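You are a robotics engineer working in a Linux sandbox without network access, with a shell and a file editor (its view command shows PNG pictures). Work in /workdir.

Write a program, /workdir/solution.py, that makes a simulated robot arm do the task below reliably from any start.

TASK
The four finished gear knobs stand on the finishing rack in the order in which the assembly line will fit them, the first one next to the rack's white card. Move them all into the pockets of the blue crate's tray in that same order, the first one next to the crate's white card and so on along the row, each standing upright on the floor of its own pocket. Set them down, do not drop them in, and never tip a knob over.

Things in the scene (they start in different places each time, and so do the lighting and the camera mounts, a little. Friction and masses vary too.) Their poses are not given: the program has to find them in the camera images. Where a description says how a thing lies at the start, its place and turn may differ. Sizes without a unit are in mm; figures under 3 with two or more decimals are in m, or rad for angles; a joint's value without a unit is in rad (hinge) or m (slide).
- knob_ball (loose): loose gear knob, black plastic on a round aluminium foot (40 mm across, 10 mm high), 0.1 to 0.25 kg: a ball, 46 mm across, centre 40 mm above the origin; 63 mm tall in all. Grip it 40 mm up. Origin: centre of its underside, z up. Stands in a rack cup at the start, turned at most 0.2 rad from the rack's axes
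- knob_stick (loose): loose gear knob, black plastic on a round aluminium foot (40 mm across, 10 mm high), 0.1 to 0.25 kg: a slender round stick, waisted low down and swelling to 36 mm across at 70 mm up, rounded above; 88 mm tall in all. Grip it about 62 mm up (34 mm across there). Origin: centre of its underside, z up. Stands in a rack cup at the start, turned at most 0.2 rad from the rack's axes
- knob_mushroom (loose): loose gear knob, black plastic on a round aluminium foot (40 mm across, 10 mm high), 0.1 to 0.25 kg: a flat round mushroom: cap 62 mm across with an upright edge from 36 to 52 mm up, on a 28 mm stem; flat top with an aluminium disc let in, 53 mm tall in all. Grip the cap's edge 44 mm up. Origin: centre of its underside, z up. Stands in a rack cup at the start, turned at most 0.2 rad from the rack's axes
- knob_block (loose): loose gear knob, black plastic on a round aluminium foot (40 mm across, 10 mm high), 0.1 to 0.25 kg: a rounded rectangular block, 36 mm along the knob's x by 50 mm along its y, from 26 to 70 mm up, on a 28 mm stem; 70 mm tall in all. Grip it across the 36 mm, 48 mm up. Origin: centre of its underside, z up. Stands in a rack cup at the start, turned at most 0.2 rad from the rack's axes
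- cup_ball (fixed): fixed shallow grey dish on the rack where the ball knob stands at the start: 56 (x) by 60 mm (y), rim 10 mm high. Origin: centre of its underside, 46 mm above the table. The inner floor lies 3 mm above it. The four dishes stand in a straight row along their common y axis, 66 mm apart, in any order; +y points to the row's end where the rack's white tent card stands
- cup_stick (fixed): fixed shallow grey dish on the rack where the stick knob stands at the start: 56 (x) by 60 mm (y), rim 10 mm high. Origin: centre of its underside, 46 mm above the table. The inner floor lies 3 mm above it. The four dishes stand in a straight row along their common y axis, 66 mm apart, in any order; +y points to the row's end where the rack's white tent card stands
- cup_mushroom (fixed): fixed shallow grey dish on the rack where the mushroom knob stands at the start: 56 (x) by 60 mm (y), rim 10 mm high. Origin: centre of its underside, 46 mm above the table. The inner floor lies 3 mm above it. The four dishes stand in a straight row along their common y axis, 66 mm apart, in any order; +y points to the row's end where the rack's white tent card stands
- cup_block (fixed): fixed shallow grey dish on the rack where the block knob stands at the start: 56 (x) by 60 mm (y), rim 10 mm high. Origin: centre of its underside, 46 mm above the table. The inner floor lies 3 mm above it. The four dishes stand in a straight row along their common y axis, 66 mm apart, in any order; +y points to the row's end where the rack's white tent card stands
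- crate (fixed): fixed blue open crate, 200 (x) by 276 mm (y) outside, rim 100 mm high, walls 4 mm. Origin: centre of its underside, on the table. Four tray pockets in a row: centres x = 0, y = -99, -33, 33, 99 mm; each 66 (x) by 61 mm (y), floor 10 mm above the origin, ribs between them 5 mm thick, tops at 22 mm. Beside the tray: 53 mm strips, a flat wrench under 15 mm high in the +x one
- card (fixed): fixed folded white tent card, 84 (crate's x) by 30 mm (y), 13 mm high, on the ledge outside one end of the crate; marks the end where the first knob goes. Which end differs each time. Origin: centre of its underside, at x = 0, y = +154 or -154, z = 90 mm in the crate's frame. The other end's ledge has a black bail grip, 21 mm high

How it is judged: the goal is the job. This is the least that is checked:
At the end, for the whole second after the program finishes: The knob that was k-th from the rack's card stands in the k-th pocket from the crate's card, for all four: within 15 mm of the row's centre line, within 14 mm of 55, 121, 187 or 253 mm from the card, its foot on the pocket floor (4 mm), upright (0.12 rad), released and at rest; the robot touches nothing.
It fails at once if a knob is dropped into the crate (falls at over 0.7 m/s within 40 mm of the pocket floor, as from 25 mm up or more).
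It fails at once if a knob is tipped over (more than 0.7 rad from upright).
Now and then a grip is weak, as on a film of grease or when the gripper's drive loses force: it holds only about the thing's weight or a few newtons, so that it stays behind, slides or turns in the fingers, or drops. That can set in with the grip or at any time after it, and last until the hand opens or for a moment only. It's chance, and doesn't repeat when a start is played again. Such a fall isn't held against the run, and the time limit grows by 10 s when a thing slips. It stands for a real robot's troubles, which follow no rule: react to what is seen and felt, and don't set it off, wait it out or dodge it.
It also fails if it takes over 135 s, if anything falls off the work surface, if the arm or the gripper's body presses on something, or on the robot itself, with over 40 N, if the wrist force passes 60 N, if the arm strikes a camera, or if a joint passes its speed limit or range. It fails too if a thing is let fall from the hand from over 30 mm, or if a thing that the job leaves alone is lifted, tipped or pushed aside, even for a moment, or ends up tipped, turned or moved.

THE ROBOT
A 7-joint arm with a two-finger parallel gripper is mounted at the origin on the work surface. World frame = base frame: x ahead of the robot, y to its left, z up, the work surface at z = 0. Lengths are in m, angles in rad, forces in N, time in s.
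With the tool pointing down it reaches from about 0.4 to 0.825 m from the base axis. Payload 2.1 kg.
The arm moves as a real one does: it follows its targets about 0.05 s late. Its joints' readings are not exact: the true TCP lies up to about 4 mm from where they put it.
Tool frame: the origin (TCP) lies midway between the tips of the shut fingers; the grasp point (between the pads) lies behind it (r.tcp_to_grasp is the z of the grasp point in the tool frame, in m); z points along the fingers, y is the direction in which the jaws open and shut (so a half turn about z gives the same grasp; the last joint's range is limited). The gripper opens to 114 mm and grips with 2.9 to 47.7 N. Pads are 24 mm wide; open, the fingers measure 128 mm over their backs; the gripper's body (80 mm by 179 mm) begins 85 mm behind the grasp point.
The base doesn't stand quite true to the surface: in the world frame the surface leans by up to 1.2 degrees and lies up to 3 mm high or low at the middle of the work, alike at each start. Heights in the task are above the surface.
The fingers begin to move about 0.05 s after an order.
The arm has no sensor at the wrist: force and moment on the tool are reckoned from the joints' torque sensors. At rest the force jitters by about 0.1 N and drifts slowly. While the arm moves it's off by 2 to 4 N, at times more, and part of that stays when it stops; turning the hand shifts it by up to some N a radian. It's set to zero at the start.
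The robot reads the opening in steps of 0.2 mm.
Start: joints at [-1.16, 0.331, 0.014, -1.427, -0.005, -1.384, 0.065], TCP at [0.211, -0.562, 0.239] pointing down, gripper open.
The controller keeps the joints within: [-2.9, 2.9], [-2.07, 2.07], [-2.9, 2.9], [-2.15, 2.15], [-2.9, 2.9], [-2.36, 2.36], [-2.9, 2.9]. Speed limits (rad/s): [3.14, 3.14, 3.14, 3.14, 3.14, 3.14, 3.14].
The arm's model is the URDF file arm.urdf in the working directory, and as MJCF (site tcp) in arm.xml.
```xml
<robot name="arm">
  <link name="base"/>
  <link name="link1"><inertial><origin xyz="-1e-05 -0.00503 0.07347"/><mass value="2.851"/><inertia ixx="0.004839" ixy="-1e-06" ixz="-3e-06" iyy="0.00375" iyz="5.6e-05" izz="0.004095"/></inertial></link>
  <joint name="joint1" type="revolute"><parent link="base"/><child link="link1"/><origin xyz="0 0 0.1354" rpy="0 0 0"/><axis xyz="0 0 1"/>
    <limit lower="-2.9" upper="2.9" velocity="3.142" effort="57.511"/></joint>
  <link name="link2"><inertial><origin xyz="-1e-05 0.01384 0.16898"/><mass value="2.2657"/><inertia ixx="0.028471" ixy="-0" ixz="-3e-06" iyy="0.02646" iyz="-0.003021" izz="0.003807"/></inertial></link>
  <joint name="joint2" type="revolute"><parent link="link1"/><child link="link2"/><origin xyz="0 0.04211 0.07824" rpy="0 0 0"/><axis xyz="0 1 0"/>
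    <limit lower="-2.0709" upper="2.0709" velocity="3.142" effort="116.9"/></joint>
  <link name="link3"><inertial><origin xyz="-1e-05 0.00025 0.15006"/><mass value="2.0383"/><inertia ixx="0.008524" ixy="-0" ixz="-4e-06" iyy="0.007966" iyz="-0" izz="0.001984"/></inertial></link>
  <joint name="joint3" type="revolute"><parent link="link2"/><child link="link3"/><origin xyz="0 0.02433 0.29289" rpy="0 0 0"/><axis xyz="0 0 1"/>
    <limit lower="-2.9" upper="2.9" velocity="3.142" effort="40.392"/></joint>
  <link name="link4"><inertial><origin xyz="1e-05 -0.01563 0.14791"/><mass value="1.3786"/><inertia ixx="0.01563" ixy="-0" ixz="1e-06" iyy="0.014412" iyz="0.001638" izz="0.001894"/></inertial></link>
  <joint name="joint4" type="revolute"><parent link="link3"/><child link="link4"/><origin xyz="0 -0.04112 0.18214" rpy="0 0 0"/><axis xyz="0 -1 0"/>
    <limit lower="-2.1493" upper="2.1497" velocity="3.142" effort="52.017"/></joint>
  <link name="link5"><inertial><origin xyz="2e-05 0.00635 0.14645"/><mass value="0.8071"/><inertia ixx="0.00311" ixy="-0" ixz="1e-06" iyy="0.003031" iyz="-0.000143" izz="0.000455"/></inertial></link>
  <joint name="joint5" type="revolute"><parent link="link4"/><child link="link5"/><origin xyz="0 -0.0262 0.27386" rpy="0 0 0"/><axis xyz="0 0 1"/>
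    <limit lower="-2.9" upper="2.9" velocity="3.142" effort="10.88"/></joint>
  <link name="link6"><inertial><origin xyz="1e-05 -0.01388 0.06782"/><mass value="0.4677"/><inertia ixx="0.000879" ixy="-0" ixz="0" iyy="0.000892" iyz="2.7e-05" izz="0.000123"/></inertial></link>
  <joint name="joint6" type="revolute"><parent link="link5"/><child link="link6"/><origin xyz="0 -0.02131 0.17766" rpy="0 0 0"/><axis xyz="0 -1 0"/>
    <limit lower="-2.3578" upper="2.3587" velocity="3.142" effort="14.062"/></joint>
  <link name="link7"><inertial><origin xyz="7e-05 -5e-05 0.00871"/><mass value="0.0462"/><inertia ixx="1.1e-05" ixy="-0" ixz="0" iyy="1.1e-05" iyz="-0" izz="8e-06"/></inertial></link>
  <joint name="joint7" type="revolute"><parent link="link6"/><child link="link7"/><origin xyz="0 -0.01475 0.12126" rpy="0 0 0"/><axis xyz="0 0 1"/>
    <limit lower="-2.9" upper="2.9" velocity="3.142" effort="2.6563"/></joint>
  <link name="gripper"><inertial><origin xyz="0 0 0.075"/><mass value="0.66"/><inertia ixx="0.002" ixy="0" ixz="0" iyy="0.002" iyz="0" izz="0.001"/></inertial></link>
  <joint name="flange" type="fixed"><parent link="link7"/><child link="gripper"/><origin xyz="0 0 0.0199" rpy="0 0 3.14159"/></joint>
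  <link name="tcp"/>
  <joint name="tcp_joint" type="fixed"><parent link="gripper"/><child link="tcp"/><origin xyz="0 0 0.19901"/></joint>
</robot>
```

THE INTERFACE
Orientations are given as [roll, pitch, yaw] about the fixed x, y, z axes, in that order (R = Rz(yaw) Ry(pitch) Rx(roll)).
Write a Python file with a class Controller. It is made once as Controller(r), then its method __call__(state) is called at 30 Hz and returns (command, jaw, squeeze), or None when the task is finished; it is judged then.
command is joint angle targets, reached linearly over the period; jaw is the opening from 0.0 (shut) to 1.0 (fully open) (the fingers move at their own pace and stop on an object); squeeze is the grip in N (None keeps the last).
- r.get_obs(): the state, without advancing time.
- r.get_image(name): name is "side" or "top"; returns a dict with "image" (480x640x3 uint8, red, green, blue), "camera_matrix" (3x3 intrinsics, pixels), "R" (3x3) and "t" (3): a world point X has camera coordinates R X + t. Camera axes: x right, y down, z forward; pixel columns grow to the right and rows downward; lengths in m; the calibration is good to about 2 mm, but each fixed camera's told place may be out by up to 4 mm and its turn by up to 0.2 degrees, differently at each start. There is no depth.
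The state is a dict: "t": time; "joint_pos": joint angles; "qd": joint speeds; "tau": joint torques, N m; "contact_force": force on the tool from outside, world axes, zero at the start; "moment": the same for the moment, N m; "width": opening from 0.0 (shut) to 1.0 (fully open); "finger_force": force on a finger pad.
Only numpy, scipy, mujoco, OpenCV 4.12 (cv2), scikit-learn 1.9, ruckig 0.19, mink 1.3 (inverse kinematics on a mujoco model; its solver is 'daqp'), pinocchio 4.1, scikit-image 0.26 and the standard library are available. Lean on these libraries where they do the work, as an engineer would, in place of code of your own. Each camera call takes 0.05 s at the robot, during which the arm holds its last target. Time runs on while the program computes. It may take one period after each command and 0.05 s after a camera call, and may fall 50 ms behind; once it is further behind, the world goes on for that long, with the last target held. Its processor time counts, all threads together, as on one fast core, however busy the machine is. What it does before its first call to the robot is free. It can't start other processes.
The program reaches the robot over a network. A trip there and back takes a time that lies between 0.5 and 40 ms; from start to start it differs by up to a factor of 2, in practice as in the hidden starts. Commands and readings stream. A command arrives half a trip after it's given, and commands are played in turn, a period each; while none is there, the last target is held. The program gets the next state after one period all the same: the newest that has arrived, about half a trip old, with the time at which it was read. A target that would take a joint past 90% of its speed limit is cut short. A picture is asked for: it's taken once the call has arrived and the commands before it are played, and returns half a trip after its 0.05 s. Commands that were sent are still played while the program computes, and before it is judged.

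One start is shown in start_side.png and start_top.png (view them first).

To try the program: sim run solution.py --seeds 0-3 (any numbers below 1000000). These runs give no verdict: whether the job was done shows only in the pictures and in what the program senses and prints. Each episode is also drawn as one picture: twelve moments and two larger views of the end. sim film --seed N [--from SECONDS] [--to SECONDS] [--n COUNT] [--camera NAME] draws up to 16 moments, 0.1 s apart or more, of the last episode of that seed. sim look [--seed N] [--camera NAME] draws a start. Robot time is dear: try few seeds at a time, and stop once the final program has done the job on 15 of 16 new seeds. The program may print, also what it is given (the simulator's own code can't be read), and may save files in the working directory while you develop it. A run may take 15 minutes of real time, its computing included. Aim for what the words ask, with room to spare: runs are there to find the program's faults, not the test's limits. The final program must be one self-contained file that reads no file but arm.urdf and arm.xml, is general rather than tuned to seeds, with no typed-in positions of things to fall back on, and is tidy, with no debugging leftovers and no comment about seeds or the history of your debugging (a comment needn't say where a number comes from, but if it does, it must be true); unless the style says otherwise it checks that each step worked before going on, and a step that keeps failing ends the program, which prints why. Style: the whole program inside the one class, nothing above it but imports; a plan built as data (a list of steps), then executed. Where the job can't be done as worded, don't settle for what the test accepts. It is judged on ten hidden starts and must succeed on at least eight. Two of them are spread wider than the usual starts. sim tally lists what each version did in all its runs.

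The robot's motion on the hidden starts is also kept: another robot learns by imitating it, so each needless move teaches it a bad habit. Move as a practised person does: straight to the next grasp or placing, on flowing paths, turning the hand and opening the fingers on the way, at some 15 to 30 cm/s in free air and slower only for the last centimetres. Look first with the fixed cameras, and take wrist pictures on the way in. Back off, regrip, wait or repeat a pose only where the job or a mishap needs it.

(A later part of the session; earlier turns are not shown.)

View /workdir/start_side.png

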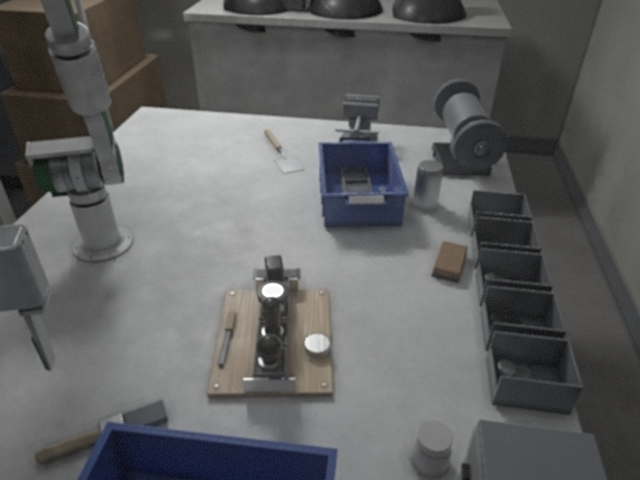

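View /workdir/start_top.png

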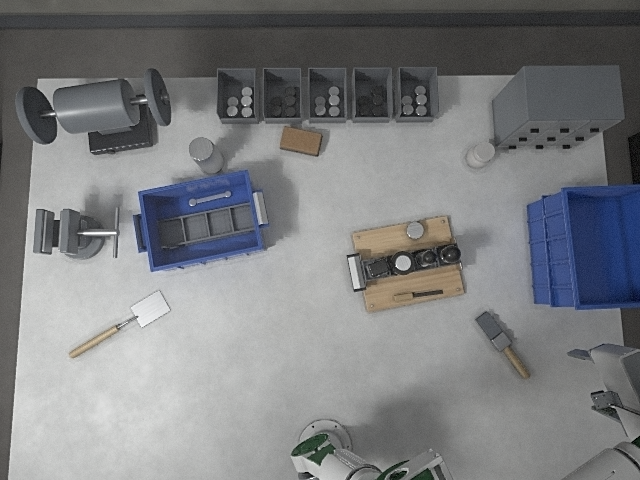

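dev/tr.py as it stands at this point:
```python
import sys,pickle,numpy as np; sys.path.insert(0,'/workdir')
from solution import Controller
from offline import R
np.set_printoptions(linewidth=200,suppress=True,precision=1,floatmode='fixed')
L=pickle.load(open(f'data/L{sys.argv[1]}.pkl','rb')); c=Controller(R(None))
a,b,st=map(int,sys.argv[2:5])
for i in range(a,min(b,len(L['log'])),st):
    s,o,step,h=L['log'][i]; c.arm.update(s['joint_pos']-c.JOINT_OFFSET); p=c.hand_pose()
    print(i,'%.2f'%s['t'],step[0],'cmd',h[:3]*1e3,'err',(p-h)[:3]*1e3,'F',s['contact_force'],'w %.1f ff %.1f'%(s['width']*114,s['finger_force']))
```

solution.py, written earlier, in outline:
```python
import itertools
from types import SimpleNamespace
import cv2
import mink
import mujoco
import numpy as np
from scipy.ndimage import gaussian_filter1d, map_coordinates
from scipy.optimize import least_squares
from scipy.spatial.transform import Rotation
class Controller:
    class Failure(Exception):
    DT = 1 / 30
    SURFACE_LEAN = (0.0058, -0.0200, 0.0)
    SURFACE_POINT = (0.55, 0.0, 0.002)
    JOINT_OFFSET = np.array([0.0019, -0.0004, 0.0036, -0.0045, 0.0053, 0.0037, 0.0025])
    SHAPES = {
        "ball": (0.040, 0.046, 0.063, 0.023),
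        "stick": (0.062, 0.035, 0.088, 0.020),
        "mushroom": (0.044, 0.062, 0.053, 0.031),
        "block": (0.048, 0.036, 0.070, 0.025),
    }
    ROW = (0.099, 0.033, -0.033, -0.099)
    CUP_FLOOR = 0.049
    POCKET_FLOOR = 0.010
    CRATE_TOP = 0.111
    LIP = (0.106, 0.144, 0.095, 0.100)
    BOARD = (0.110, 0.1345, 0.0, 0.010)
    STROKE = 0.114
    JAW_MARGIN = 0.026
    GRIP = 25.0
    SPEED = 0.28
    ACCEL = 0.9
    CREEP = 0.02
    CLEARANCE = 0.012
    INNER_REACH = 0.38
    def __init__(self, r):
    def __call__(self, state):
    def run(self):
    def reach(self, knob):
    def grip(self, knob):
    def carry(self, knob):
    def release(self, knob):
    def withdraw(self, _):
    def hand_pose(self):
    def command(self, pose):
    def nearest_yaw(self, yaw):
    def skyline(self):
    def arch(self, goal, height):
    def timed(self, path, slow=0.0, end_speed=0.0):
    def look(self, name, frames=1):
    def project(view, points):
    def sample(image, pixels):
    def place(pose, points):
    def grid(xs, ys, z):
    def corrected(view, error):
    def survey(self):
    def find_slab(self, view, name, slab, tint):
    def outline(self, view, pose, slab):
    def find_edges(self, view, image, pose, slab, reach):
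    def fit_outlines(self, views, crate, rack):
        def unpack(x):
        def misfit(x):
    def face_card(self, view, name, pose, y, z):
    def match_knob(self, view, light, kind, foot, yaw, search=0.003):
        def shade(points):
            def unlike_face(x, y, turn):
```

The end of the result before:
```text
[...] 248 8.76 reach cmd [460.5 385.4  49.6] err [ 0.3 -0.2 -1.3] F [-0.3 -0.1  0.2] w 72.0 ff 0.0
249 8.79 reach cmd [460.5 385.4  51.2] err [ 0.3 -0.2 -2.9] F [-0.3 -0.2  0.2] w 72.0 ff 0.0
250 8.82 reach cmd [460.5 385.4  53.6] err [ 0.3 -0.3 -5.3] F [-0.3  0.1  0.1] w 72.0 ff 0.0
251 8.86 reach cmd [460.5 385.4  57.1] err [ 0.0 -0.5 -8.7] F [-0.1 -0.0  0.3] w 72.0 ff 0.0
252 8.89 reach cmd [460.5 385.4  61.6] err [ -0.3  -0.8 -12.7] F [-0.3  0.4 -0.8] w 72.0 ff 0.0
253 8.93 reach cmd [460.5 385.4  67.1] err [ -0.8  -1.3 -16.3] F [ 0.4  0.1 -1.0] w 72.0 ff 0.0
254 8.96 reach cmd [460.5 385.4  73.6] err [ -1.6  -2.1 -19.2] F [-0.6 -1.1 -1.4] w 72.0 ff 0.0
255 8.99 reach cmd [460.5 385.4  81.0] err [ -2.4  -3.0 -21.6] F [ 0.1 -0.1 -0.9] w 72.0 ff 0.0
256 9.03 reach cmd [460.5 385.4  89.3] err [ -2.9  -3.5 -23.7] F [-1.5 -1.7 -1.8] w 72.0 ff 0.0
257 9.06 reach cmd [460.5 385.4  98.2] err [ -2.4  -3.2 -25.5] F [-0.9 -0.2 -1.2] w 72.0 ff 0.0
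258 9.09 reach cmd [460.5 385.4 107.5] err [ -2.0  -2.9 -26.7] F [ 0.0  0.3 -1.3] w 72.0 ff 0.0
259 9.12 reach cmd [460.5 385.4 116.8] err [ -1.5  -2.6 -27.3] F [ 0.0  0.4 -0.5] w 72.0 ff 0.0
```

```bash
cd /workdir; cat > dev/close.py <<'E'
import sys,pickle,numpy as np,cv2; sys.path.insert(0,'/workdir')
from solution import Controller as C
rows=[]
for seed in sys.argv[1:]:
  L=pickle.load(open(f'data/L{seed}.pkl','rb')); T=[]
  for i,n,im in L['shots']:
    if i==0 or n!='side' or i>=len(L['log']): continue
    h=L['log'][i][3]; w=L['log'][min(i+1,len(L['log'])-1)][0]['width']*.114; v=L['views'][1]; m=C.project(v,h[:3]+[0,0,.03])
    o=cv2.resize(cv2.getRectSubPix(im['image'],(90,100),tuple(m)),None,fx=5,fy=5,interpolation=cv2.INTER_CUBIC); o=(255*np.clip(o/220,0,1)**.7).astype(np.uint8)
    X=C.place([h[0],h[1],h[3]],[[x,y,h[2]+z] for x in(-w/2,w/2) for y in(-.012,.012) for z in(-.0115,.0115)]+[[x,y,h[2]+.085] for x in(-.0895,.0895) for y in(-.04,.04)])
    for u in (C.project(v,X)-m)*5+[224.5,249.5]: cv2.circle(o,tuple(u.round().astype(int)),2,(255,0,0),-1)
    T.append(o)
  rows+= [np.hstack(T[0:8:2]),np.hstack(T[1:8:2])]
cv2.imwrite('pics/z.png',np.vstack(rows)[...,::-1])
E
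python3 dev/close.py 0 1
```

View /workdir/pics/z.png

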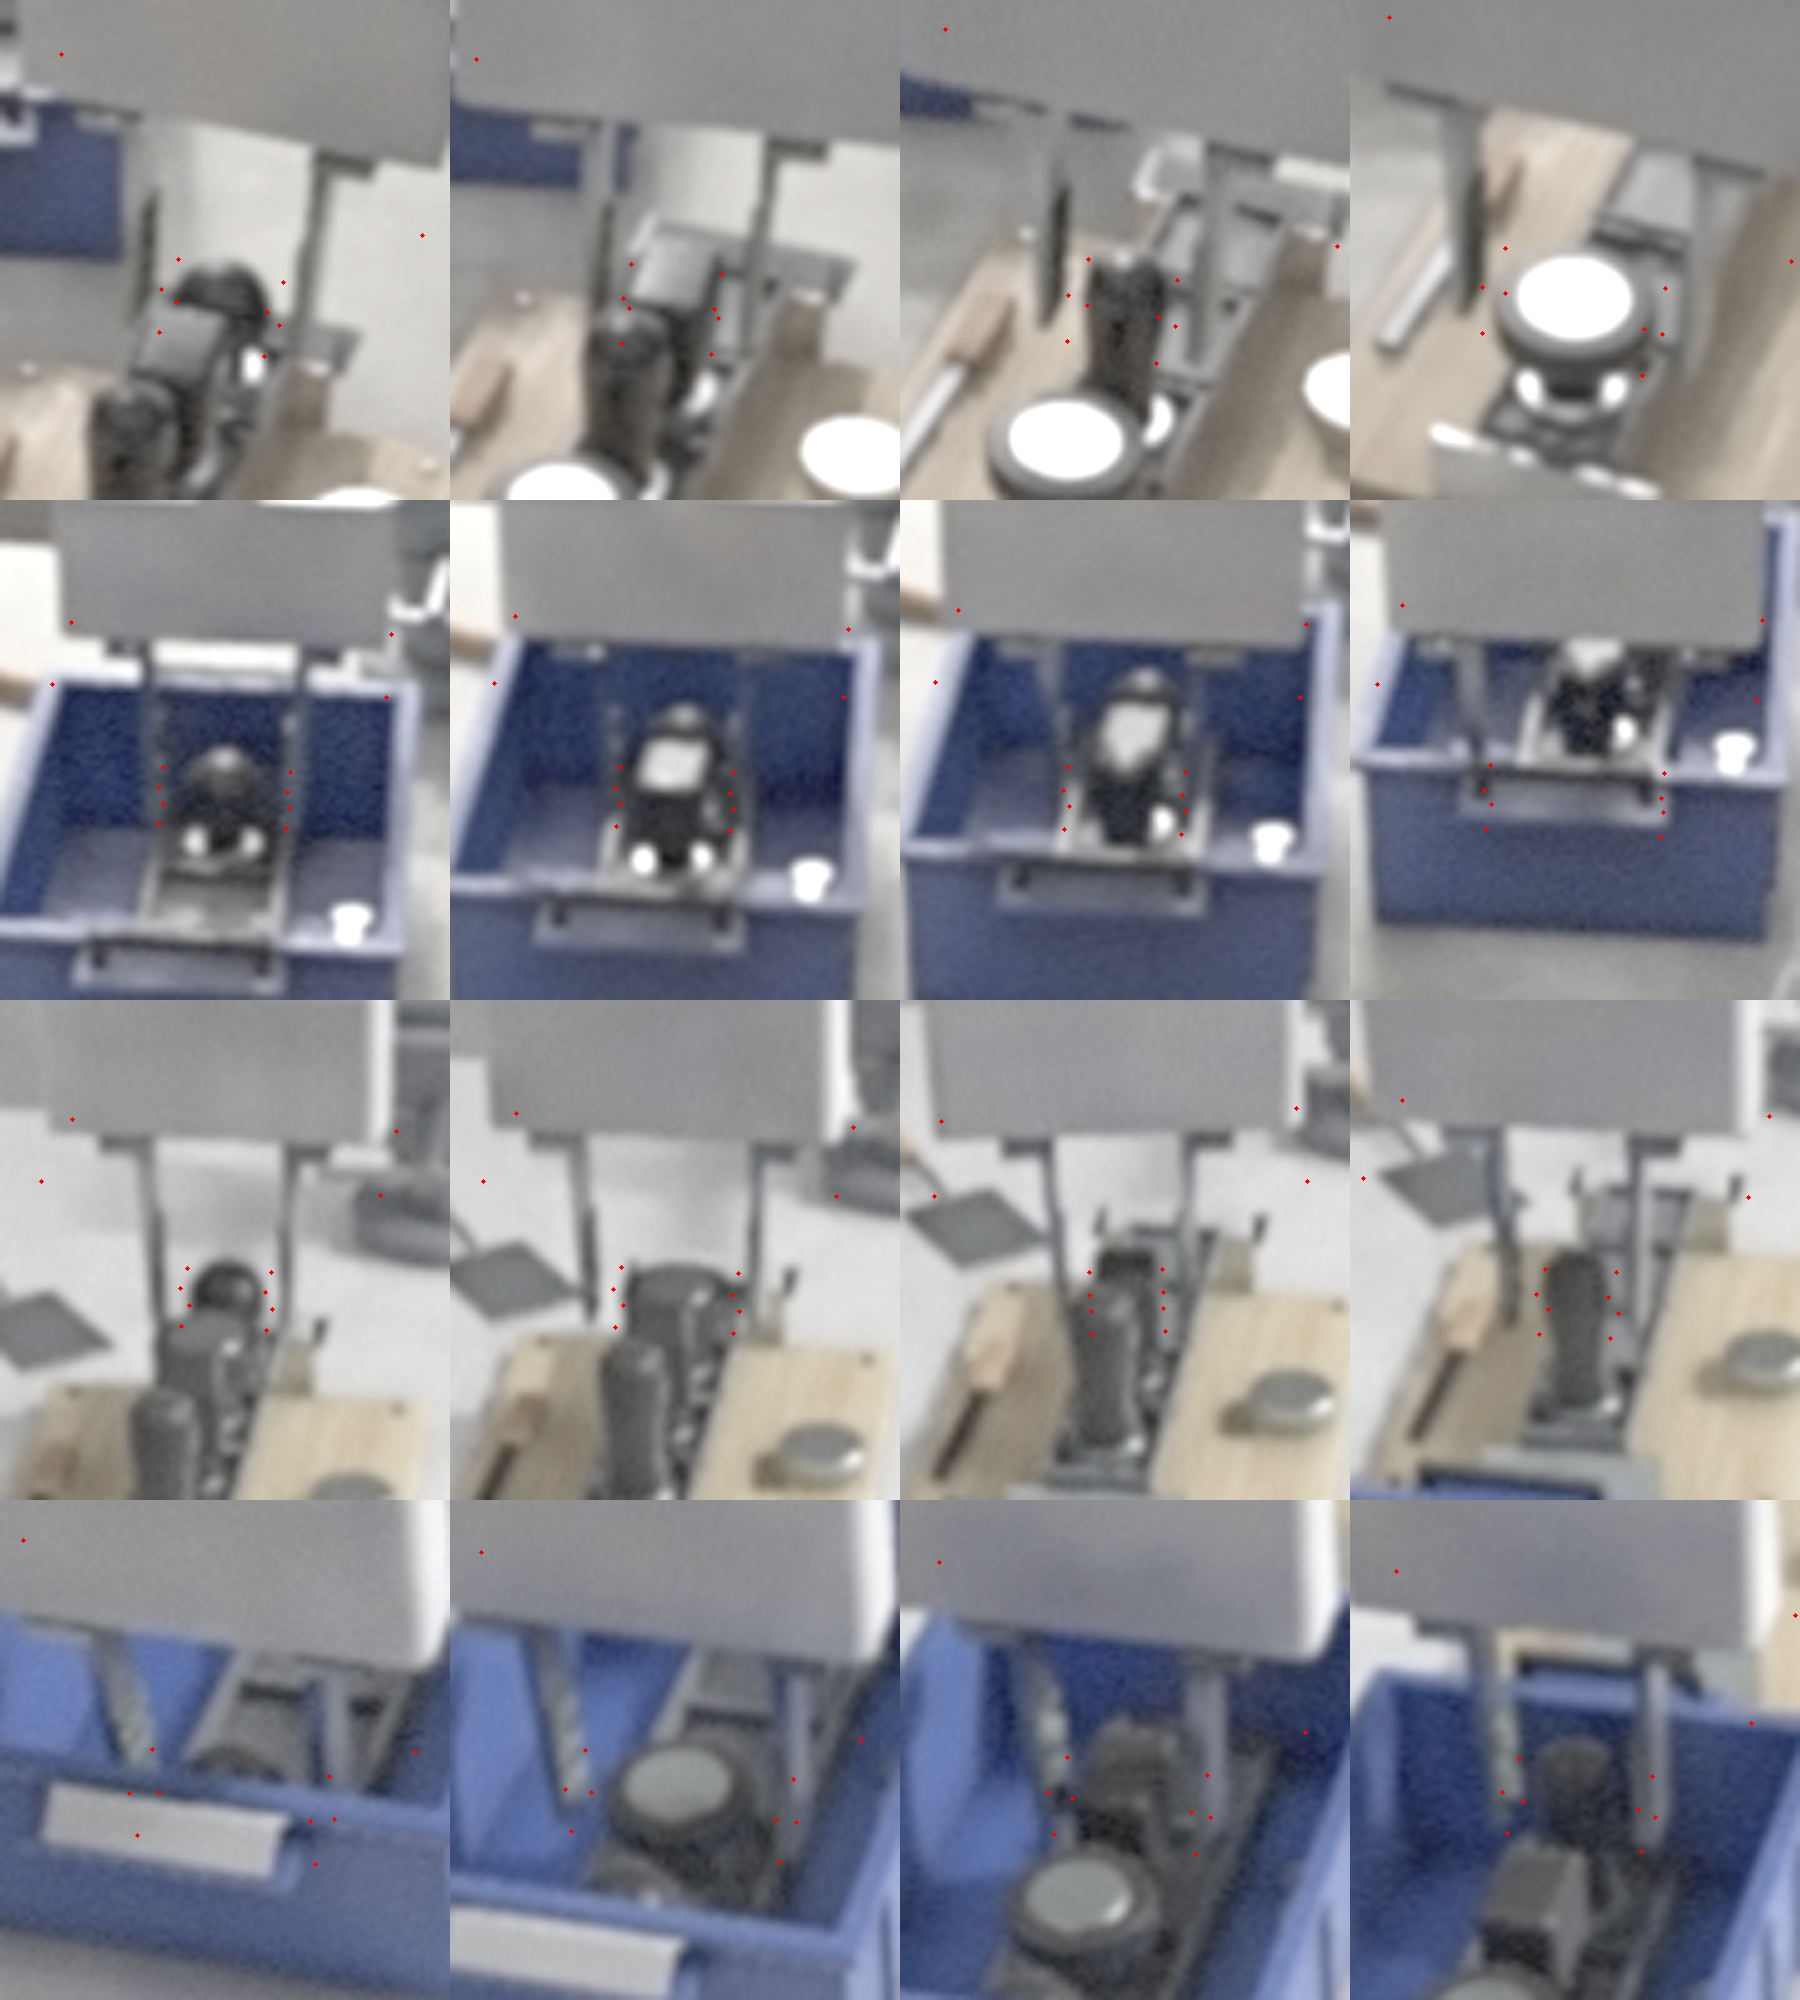

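```bash
cd /workdir; python3 dev/tr.py 0 800 990 1 | awk '{print}' | grep -n "" | awk -F: '$1>95 && $1<150' | cut -d: -f2-; python3 dev/tr.py 0 335 375 2
cat > dev/close2.py <<'E'
import sys,pickle,numpy as np,cv2; sys.path.insert(0,'/workdir')
from solution import Controller as C
rows=[]
for seed in sys.argv[1:]:
  L=pickle.load(open(f'data/L{seed}.pkl','rb')); T=[]
  for i,n,im in L['shots']:
    if i==0 or n!='top' or i>=len(L['log']) or L['log'][i][2][0]!='grip': continue
    v=L['views'][0]; m=C.project(v,np.r_[L['crate'][:2],.05])
    o=cv2.resize(cv2.getRectSubPix(im['image'],(130,80),tuple(m)),None,fx=7,fy=7,interpolation=cv2.INTER_CUBIC); o=(255*np.clip(o/200,0,1)**.7).astype(np.uint8)
    T.append(o)
  rows+= [np.hstack(T[2:4])]
cv2.imwrite('pics/z.png',np.vstack(rows)[...,::-1])
E
python3 dev/close2.py 0 1
```

View /workdir/pics/z.png

```text
895 30.91 release cmd [478.4 188.2  55.7] err [0.4 0.0 2.3] F [-0.6  0.1  3.4] w 61.9 ff 25.0
896 30.94 release cmd [478.4 188.2  55.7] err [0.3 0.3 2.0] F [-1.1  0.7  4.7] w 61.9 ff 25.0
897 30.98 release cmd [478.4 188.2  55.7] err [0.4 0.4 1.9] F [-1.0  0.6  4.4] w 61.9 ff 9.5
898 31.01 release cmd [478.4 188.2  55.7] err [0.6 0.2 1.4] F [ 0.5 -0.8  0.1] w 64.0 ff 0.0
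899 31.04 release cmd [478.4 188.2  55.7] err [ 0.6 -0.2  0.9] F [ 0.4 -0.8 -0.3] w 67.2 ff 0.0
900 31.07 release cmd [478.4 188.2  55.7] err [ 0.5 -0.7  0.6] F [-0.4 -0.4 -0.1] w 71.2 ff 0.0
901 31.11 release cmd [478.4 188.2  55.7] err [ 0.4 -1.3  0.5] F [-0.2 -0.2 -0.1] w 75.4 ff 0.0
902 31.14 release cmd [478.4 188.2  55.7] err [ 0.4 -1.8  0.3] F [ 0.5 -0.2  0.7] w 79.7 ff 0.0
903 31.18 release cmd [478.4 188.2  55.7] err [ 0.4 -2.1  0.2] F [ 0.8 -0.4  0.1] w 83.7 ff 0.0
904 31.21 release cmd [478.4 188.2  55.7] err [ 0.2 -2.0  0.2] F [ 0.4 -0.2 -0.1] w 85.8 ff 0.0
905 31.24 release cmd [478.4 188.2  55.7] err [ 0.1 -1.9  0.1] F [ 0.7 -0.1 -0.4] w 86.9 ff 0.0
906 31.27 release cmd [478.4 188.2  55.7] err [ 0.1 -1.8  0.1] F [ 0.9 -0.3 -0.5] w 87.5 ff 0.0
907 31.31 release cmd [478.4 188.2  55.7] err [ 0.2 -1.6  0.1] F [ 1.1 -0.2 -0.5] w 87.7 ff 0.0
908 31.34 release cmd [478.4 188.2  55.7] err [ 0.1 -1.5  0.1] F [ 0.6 -0.4 -0.2] w 87.9 ff 0.0
909 31.38 release cmd [478.4 188.2  55.7] err [ 0.1 -1.3  0.1] F [ 0.6 -0.3 -0.4] w 87.9 ff 0.0
910 31.52 withdraw cmd [478.4 188.2  55.7] err [ 0.1 -0.8  0.0] F [ 0.5 -0.2 -0.4] w 87.9 ff 0.0
911 31.56 withdraw cmd [478.4 188.2  55.8] err [ 0.1 -0.7 -0.1] F [ 0.3 -0.3 -0.2] w 87.9 ff 0.0
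912 31.59 withdraw cmd [478.4 188.2  56.1] err [ 0.1 -0.6 -0.4] F [ 0.3 -0.3 -0.2] w 87.9 ff 0.0
913 31.62 withdraw cmd [478.4 188.2  57.0] err [ 0.1 -0.6 -1.3] F [ 0.1 -0.4 -0.0] w 87.9 ff 0.0
914 31.66 withdraw cmd [478.4 188.2  58.5] err [ 0.0 -0.5 -2.8] F [ 0.2 -0.4 -0.1] w 87.9 ff 0.0
915 31.69 withdraw cmd [478.4 188.2  60.9] err [-0.0 -0.5 -5.2] F [ 0.5 -0.1 -0.3] w 87.9 ff 0.0
916 31.73 withdraw cmd [478.4 188.2  64.4] err [-0.2 -0.5 -8.6] F [ 0.3 -0.4 -0.6] w 87.9 ff 0.0
917 31.76 withdraw cmd [478.4 188.2  68.9] err [ -0.5  -0.7 -12.2] F [ 0.7  0.4 -1.6] w 87.9 ff 0.0
918 31.79 withdraw cmd [478.4 188.2  74.4] err [ -1.9  -1.3 -15.4] F [ 0.2 -0.3 -0.4] w 87.9 ff 0.0
919 31.82 withdraw cmd [478.4 188.2  80.9] err [ -3.3  -2.0 -18.3] F [ 0.4  0.8 -1.9] w 87.9 ff 0.0
920 31.86 withdraw cmd [478.4 188.2  88.3] err [ -4.4  -2.6 -20.7] F [-0.3 -1.2 -1.1] w 87.9 ff 0.0
921 31.89 withdraw cmd [478.4 188.2  96.7] err [ -4.0  -2.4 -23.0] F [ 0.5 -1.0 -0.8] w 87.9 ff 0.0
922 31.93 withdraw cmd [478.4 188.2 105.5] err [ -3.5  -2.2 -24.9] F [ 0.3  0.4 -1.7] w 87.9 ff 0.0
923 31.96 withdraw cmd [478.4 188.2 114.5] err [ -3.0  -2.0 -26.0] F [-0.0  0.2 -1.5] w 87.9 ff 0.0
924 31.99 withdraw cmd [478.4 188.2 123.1] err [ -2.4  -1.8 -26.0] F [ 0.3  0.3 -0.7] w 87.9 ff 0.0
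925 32.02 withdraw cmd [478.4 188.2 131.1] err [ -1.9  -1.6 -24.8] F [ 0.3  0.1 -0.1] w 87.9 ff 0.0
926 32.06 withdraw cmd [478.4 188.2 138.1] err [ -1.4  -1.4 -22.7] F [-0.1  0.0 -0.4] w 87.9 ff 0.0
927 32.09 withdraw cmd [478.4 188.2 144.1] err [ -1.0  -1.3 -20.1] F [-0.0 -0.0 -0.5] w 87.9 ff 0.0
928 32.12 withdraw cmd [478.4 188.2 149.1] err [ -0.7  -1.2 -17.3] F [ 0.7 -0.6 -0.1] w 87.9 ff 0.0
929 32.16 withdraw cmd [478.4 188.2 153.0] err [ -0.5  -1.0 -14.5] F [-0.3 -0.2  0.5] w 87.9 ff 0.0
930 32.19 withdraw cmd [478.4 188.2 156.0] err [ -0.3  -0.9 -11.7] F [-0.1  0.3 -0.1] w 87.9 ff 0.0
931 32.23 withdraw cmd [478.4 188.2 157.9] err [-0.3 -0.9 -9.0] F [-0.3  0.5  0.4] w 87.9 ff 0.0
932 32.26 withdraw cmd [478.4 188.2 159.1] err [-0.3 -0.9 -6.6] F [ 0.2 -0.1  0.1] w 87.9 ff 0.0
933 32.29 withdraw cmd [478.4 188.2 159.7] err [-0.4 -0.9 -4.6] F [-0.2  0.3  0.2] w 87.9 ff 0.0
934 32.33 withdraw cmd [478.4 188.2 159.9] err [-0.4 -0.9 -3.1] F [-0.6  0.2 -0.1] w 87.9 ff 0.0
935 32.36 withdraw cmd [478.4 188.2 160.0] err [-0.4 -0.9 -2.1] F [-0.3  0.5  0.2] w 87.9 ff 0.0
936 32.39 withdraw cmd [478.4 188.2 160.0] err [-0.5 -0.8 -1.6] F [-0.0  0.7 -0.1] w 87.9 ff 0.0
335 11.66 reach cmd [621.8 -58.7  97.4] err [ 0.4 -0.7  4.5] F [ 0.4 -0.5 -0.2] w 62.1 ff 0.0
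337 11.72 reach cmd [621.8 -58.7  97.0] err [0.1 0.1 1.7] F [ 1.4 -0.5 -0.5] w 62.1 ff 0.0
339 11.79 grip cmd [621.8 -58.7  97.0] err [0.2 0.9 0.6] F [ 1.2 -0.5 -0.6] w 62.1 ff 0.0
341 11.86 grip cmd [621.8 -58.7  97.0] err [0.4 1.3 0.5] F [ 1.2 -0.4 -0.6] w 59.7 ff 0.0
343 12.04 grip cmd [621.8 -58.7  97.0] err [0.4 1.2 0.4] F [ 1.4 -0.5 -0.1] w 37.3 ff 3.0
345 12.11 grip cmd [621.8 -58.7  97.0] err [0.4 1.2 0.4] F [ 1.5 -0.5 -0.3] w 36.9 ff 24.2
347 12.18 grip cmd [621.8 -58.7  97.0] err [0.4 1.2 0.4] F [ 1.4 -0.5  0.2] w 36.9 ff 24.2
349 12.24 grip cmd [621.8 -58.7  97.0] err [0.4 1.2 0.4] F [ 1.4 -0.2  0.5] w 36.9 ff 24.2
351 12.31 grip cmd [621.8 -58.7  97.0] err [0.4 1.2 0.4] F [ 1.2 -0.1  0.8] w 36.9 ff 24.2
353 12.38 grip cmd [621.8 -58.7  97.0] err [0.4 1.1 0.4] F [1.2 0.1 1.0] w 36.9 ff 24.2
355 12.44 grip cmd [621.8 -58.7  97.0] err [0.4 1.1 0.4] F [1.2 0.3 1.2] w 36.9 ff 24.2
357 12.51 grip cmd [621.8 -58.7  97.0] err [0.4 1.1 0.4] F [1.4 0.4 1.5] w 36.9 ff 24.2
359 12.57 grip cmd [621.8 -58.7  97.0] err [0.4 1.1 0.4] F [1.3 0.4 1.8] w 36.9 ff 24.2
361 12.64 grip cmd [621.8 -58.7  97.0] err [0.4 1.1 0.4] F [1.4 0.6 2.0] w 36.9 ff 24.2
363 12.71 carry cmd [621.8 -58.7  97.0] err [0.4 1.1 0.4] F [1.4 0.7 2.1] w 36.9 ff 24.2
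365 12.78 carry cmd [621.8 -58.7  97.5] err [ 0.4  1.1 -0.1] F [1.3 0.8 2.2] w 36.9 ff 24.2
367 12.84 carry cmd [621.8 -58.7  99.8] err [ 0.4  1.1 -2.4] F [1.4 0.9 2.2] w 36.9 ff 24.2
369 12.91 carry cmd [621.8 -58.7 105.7] err [ 0.4  1.1 -8.3] F [1.4 0.9 2.1] w 36.9 ff 24.2
371 12.97 carry cmd [621.8 -58.7 115.7] err [ -2.0   0.5 -17.3] F [ 1.8 -0.9 -3.6] w 36.9 ff 24.2
373 13.04 carry cmd [621.8 -58.7 129.7] err [ -4.7  -0.6 -24.1] F [ 1.0 -0.8 -3.9] w 36.9 ff 24.2
```

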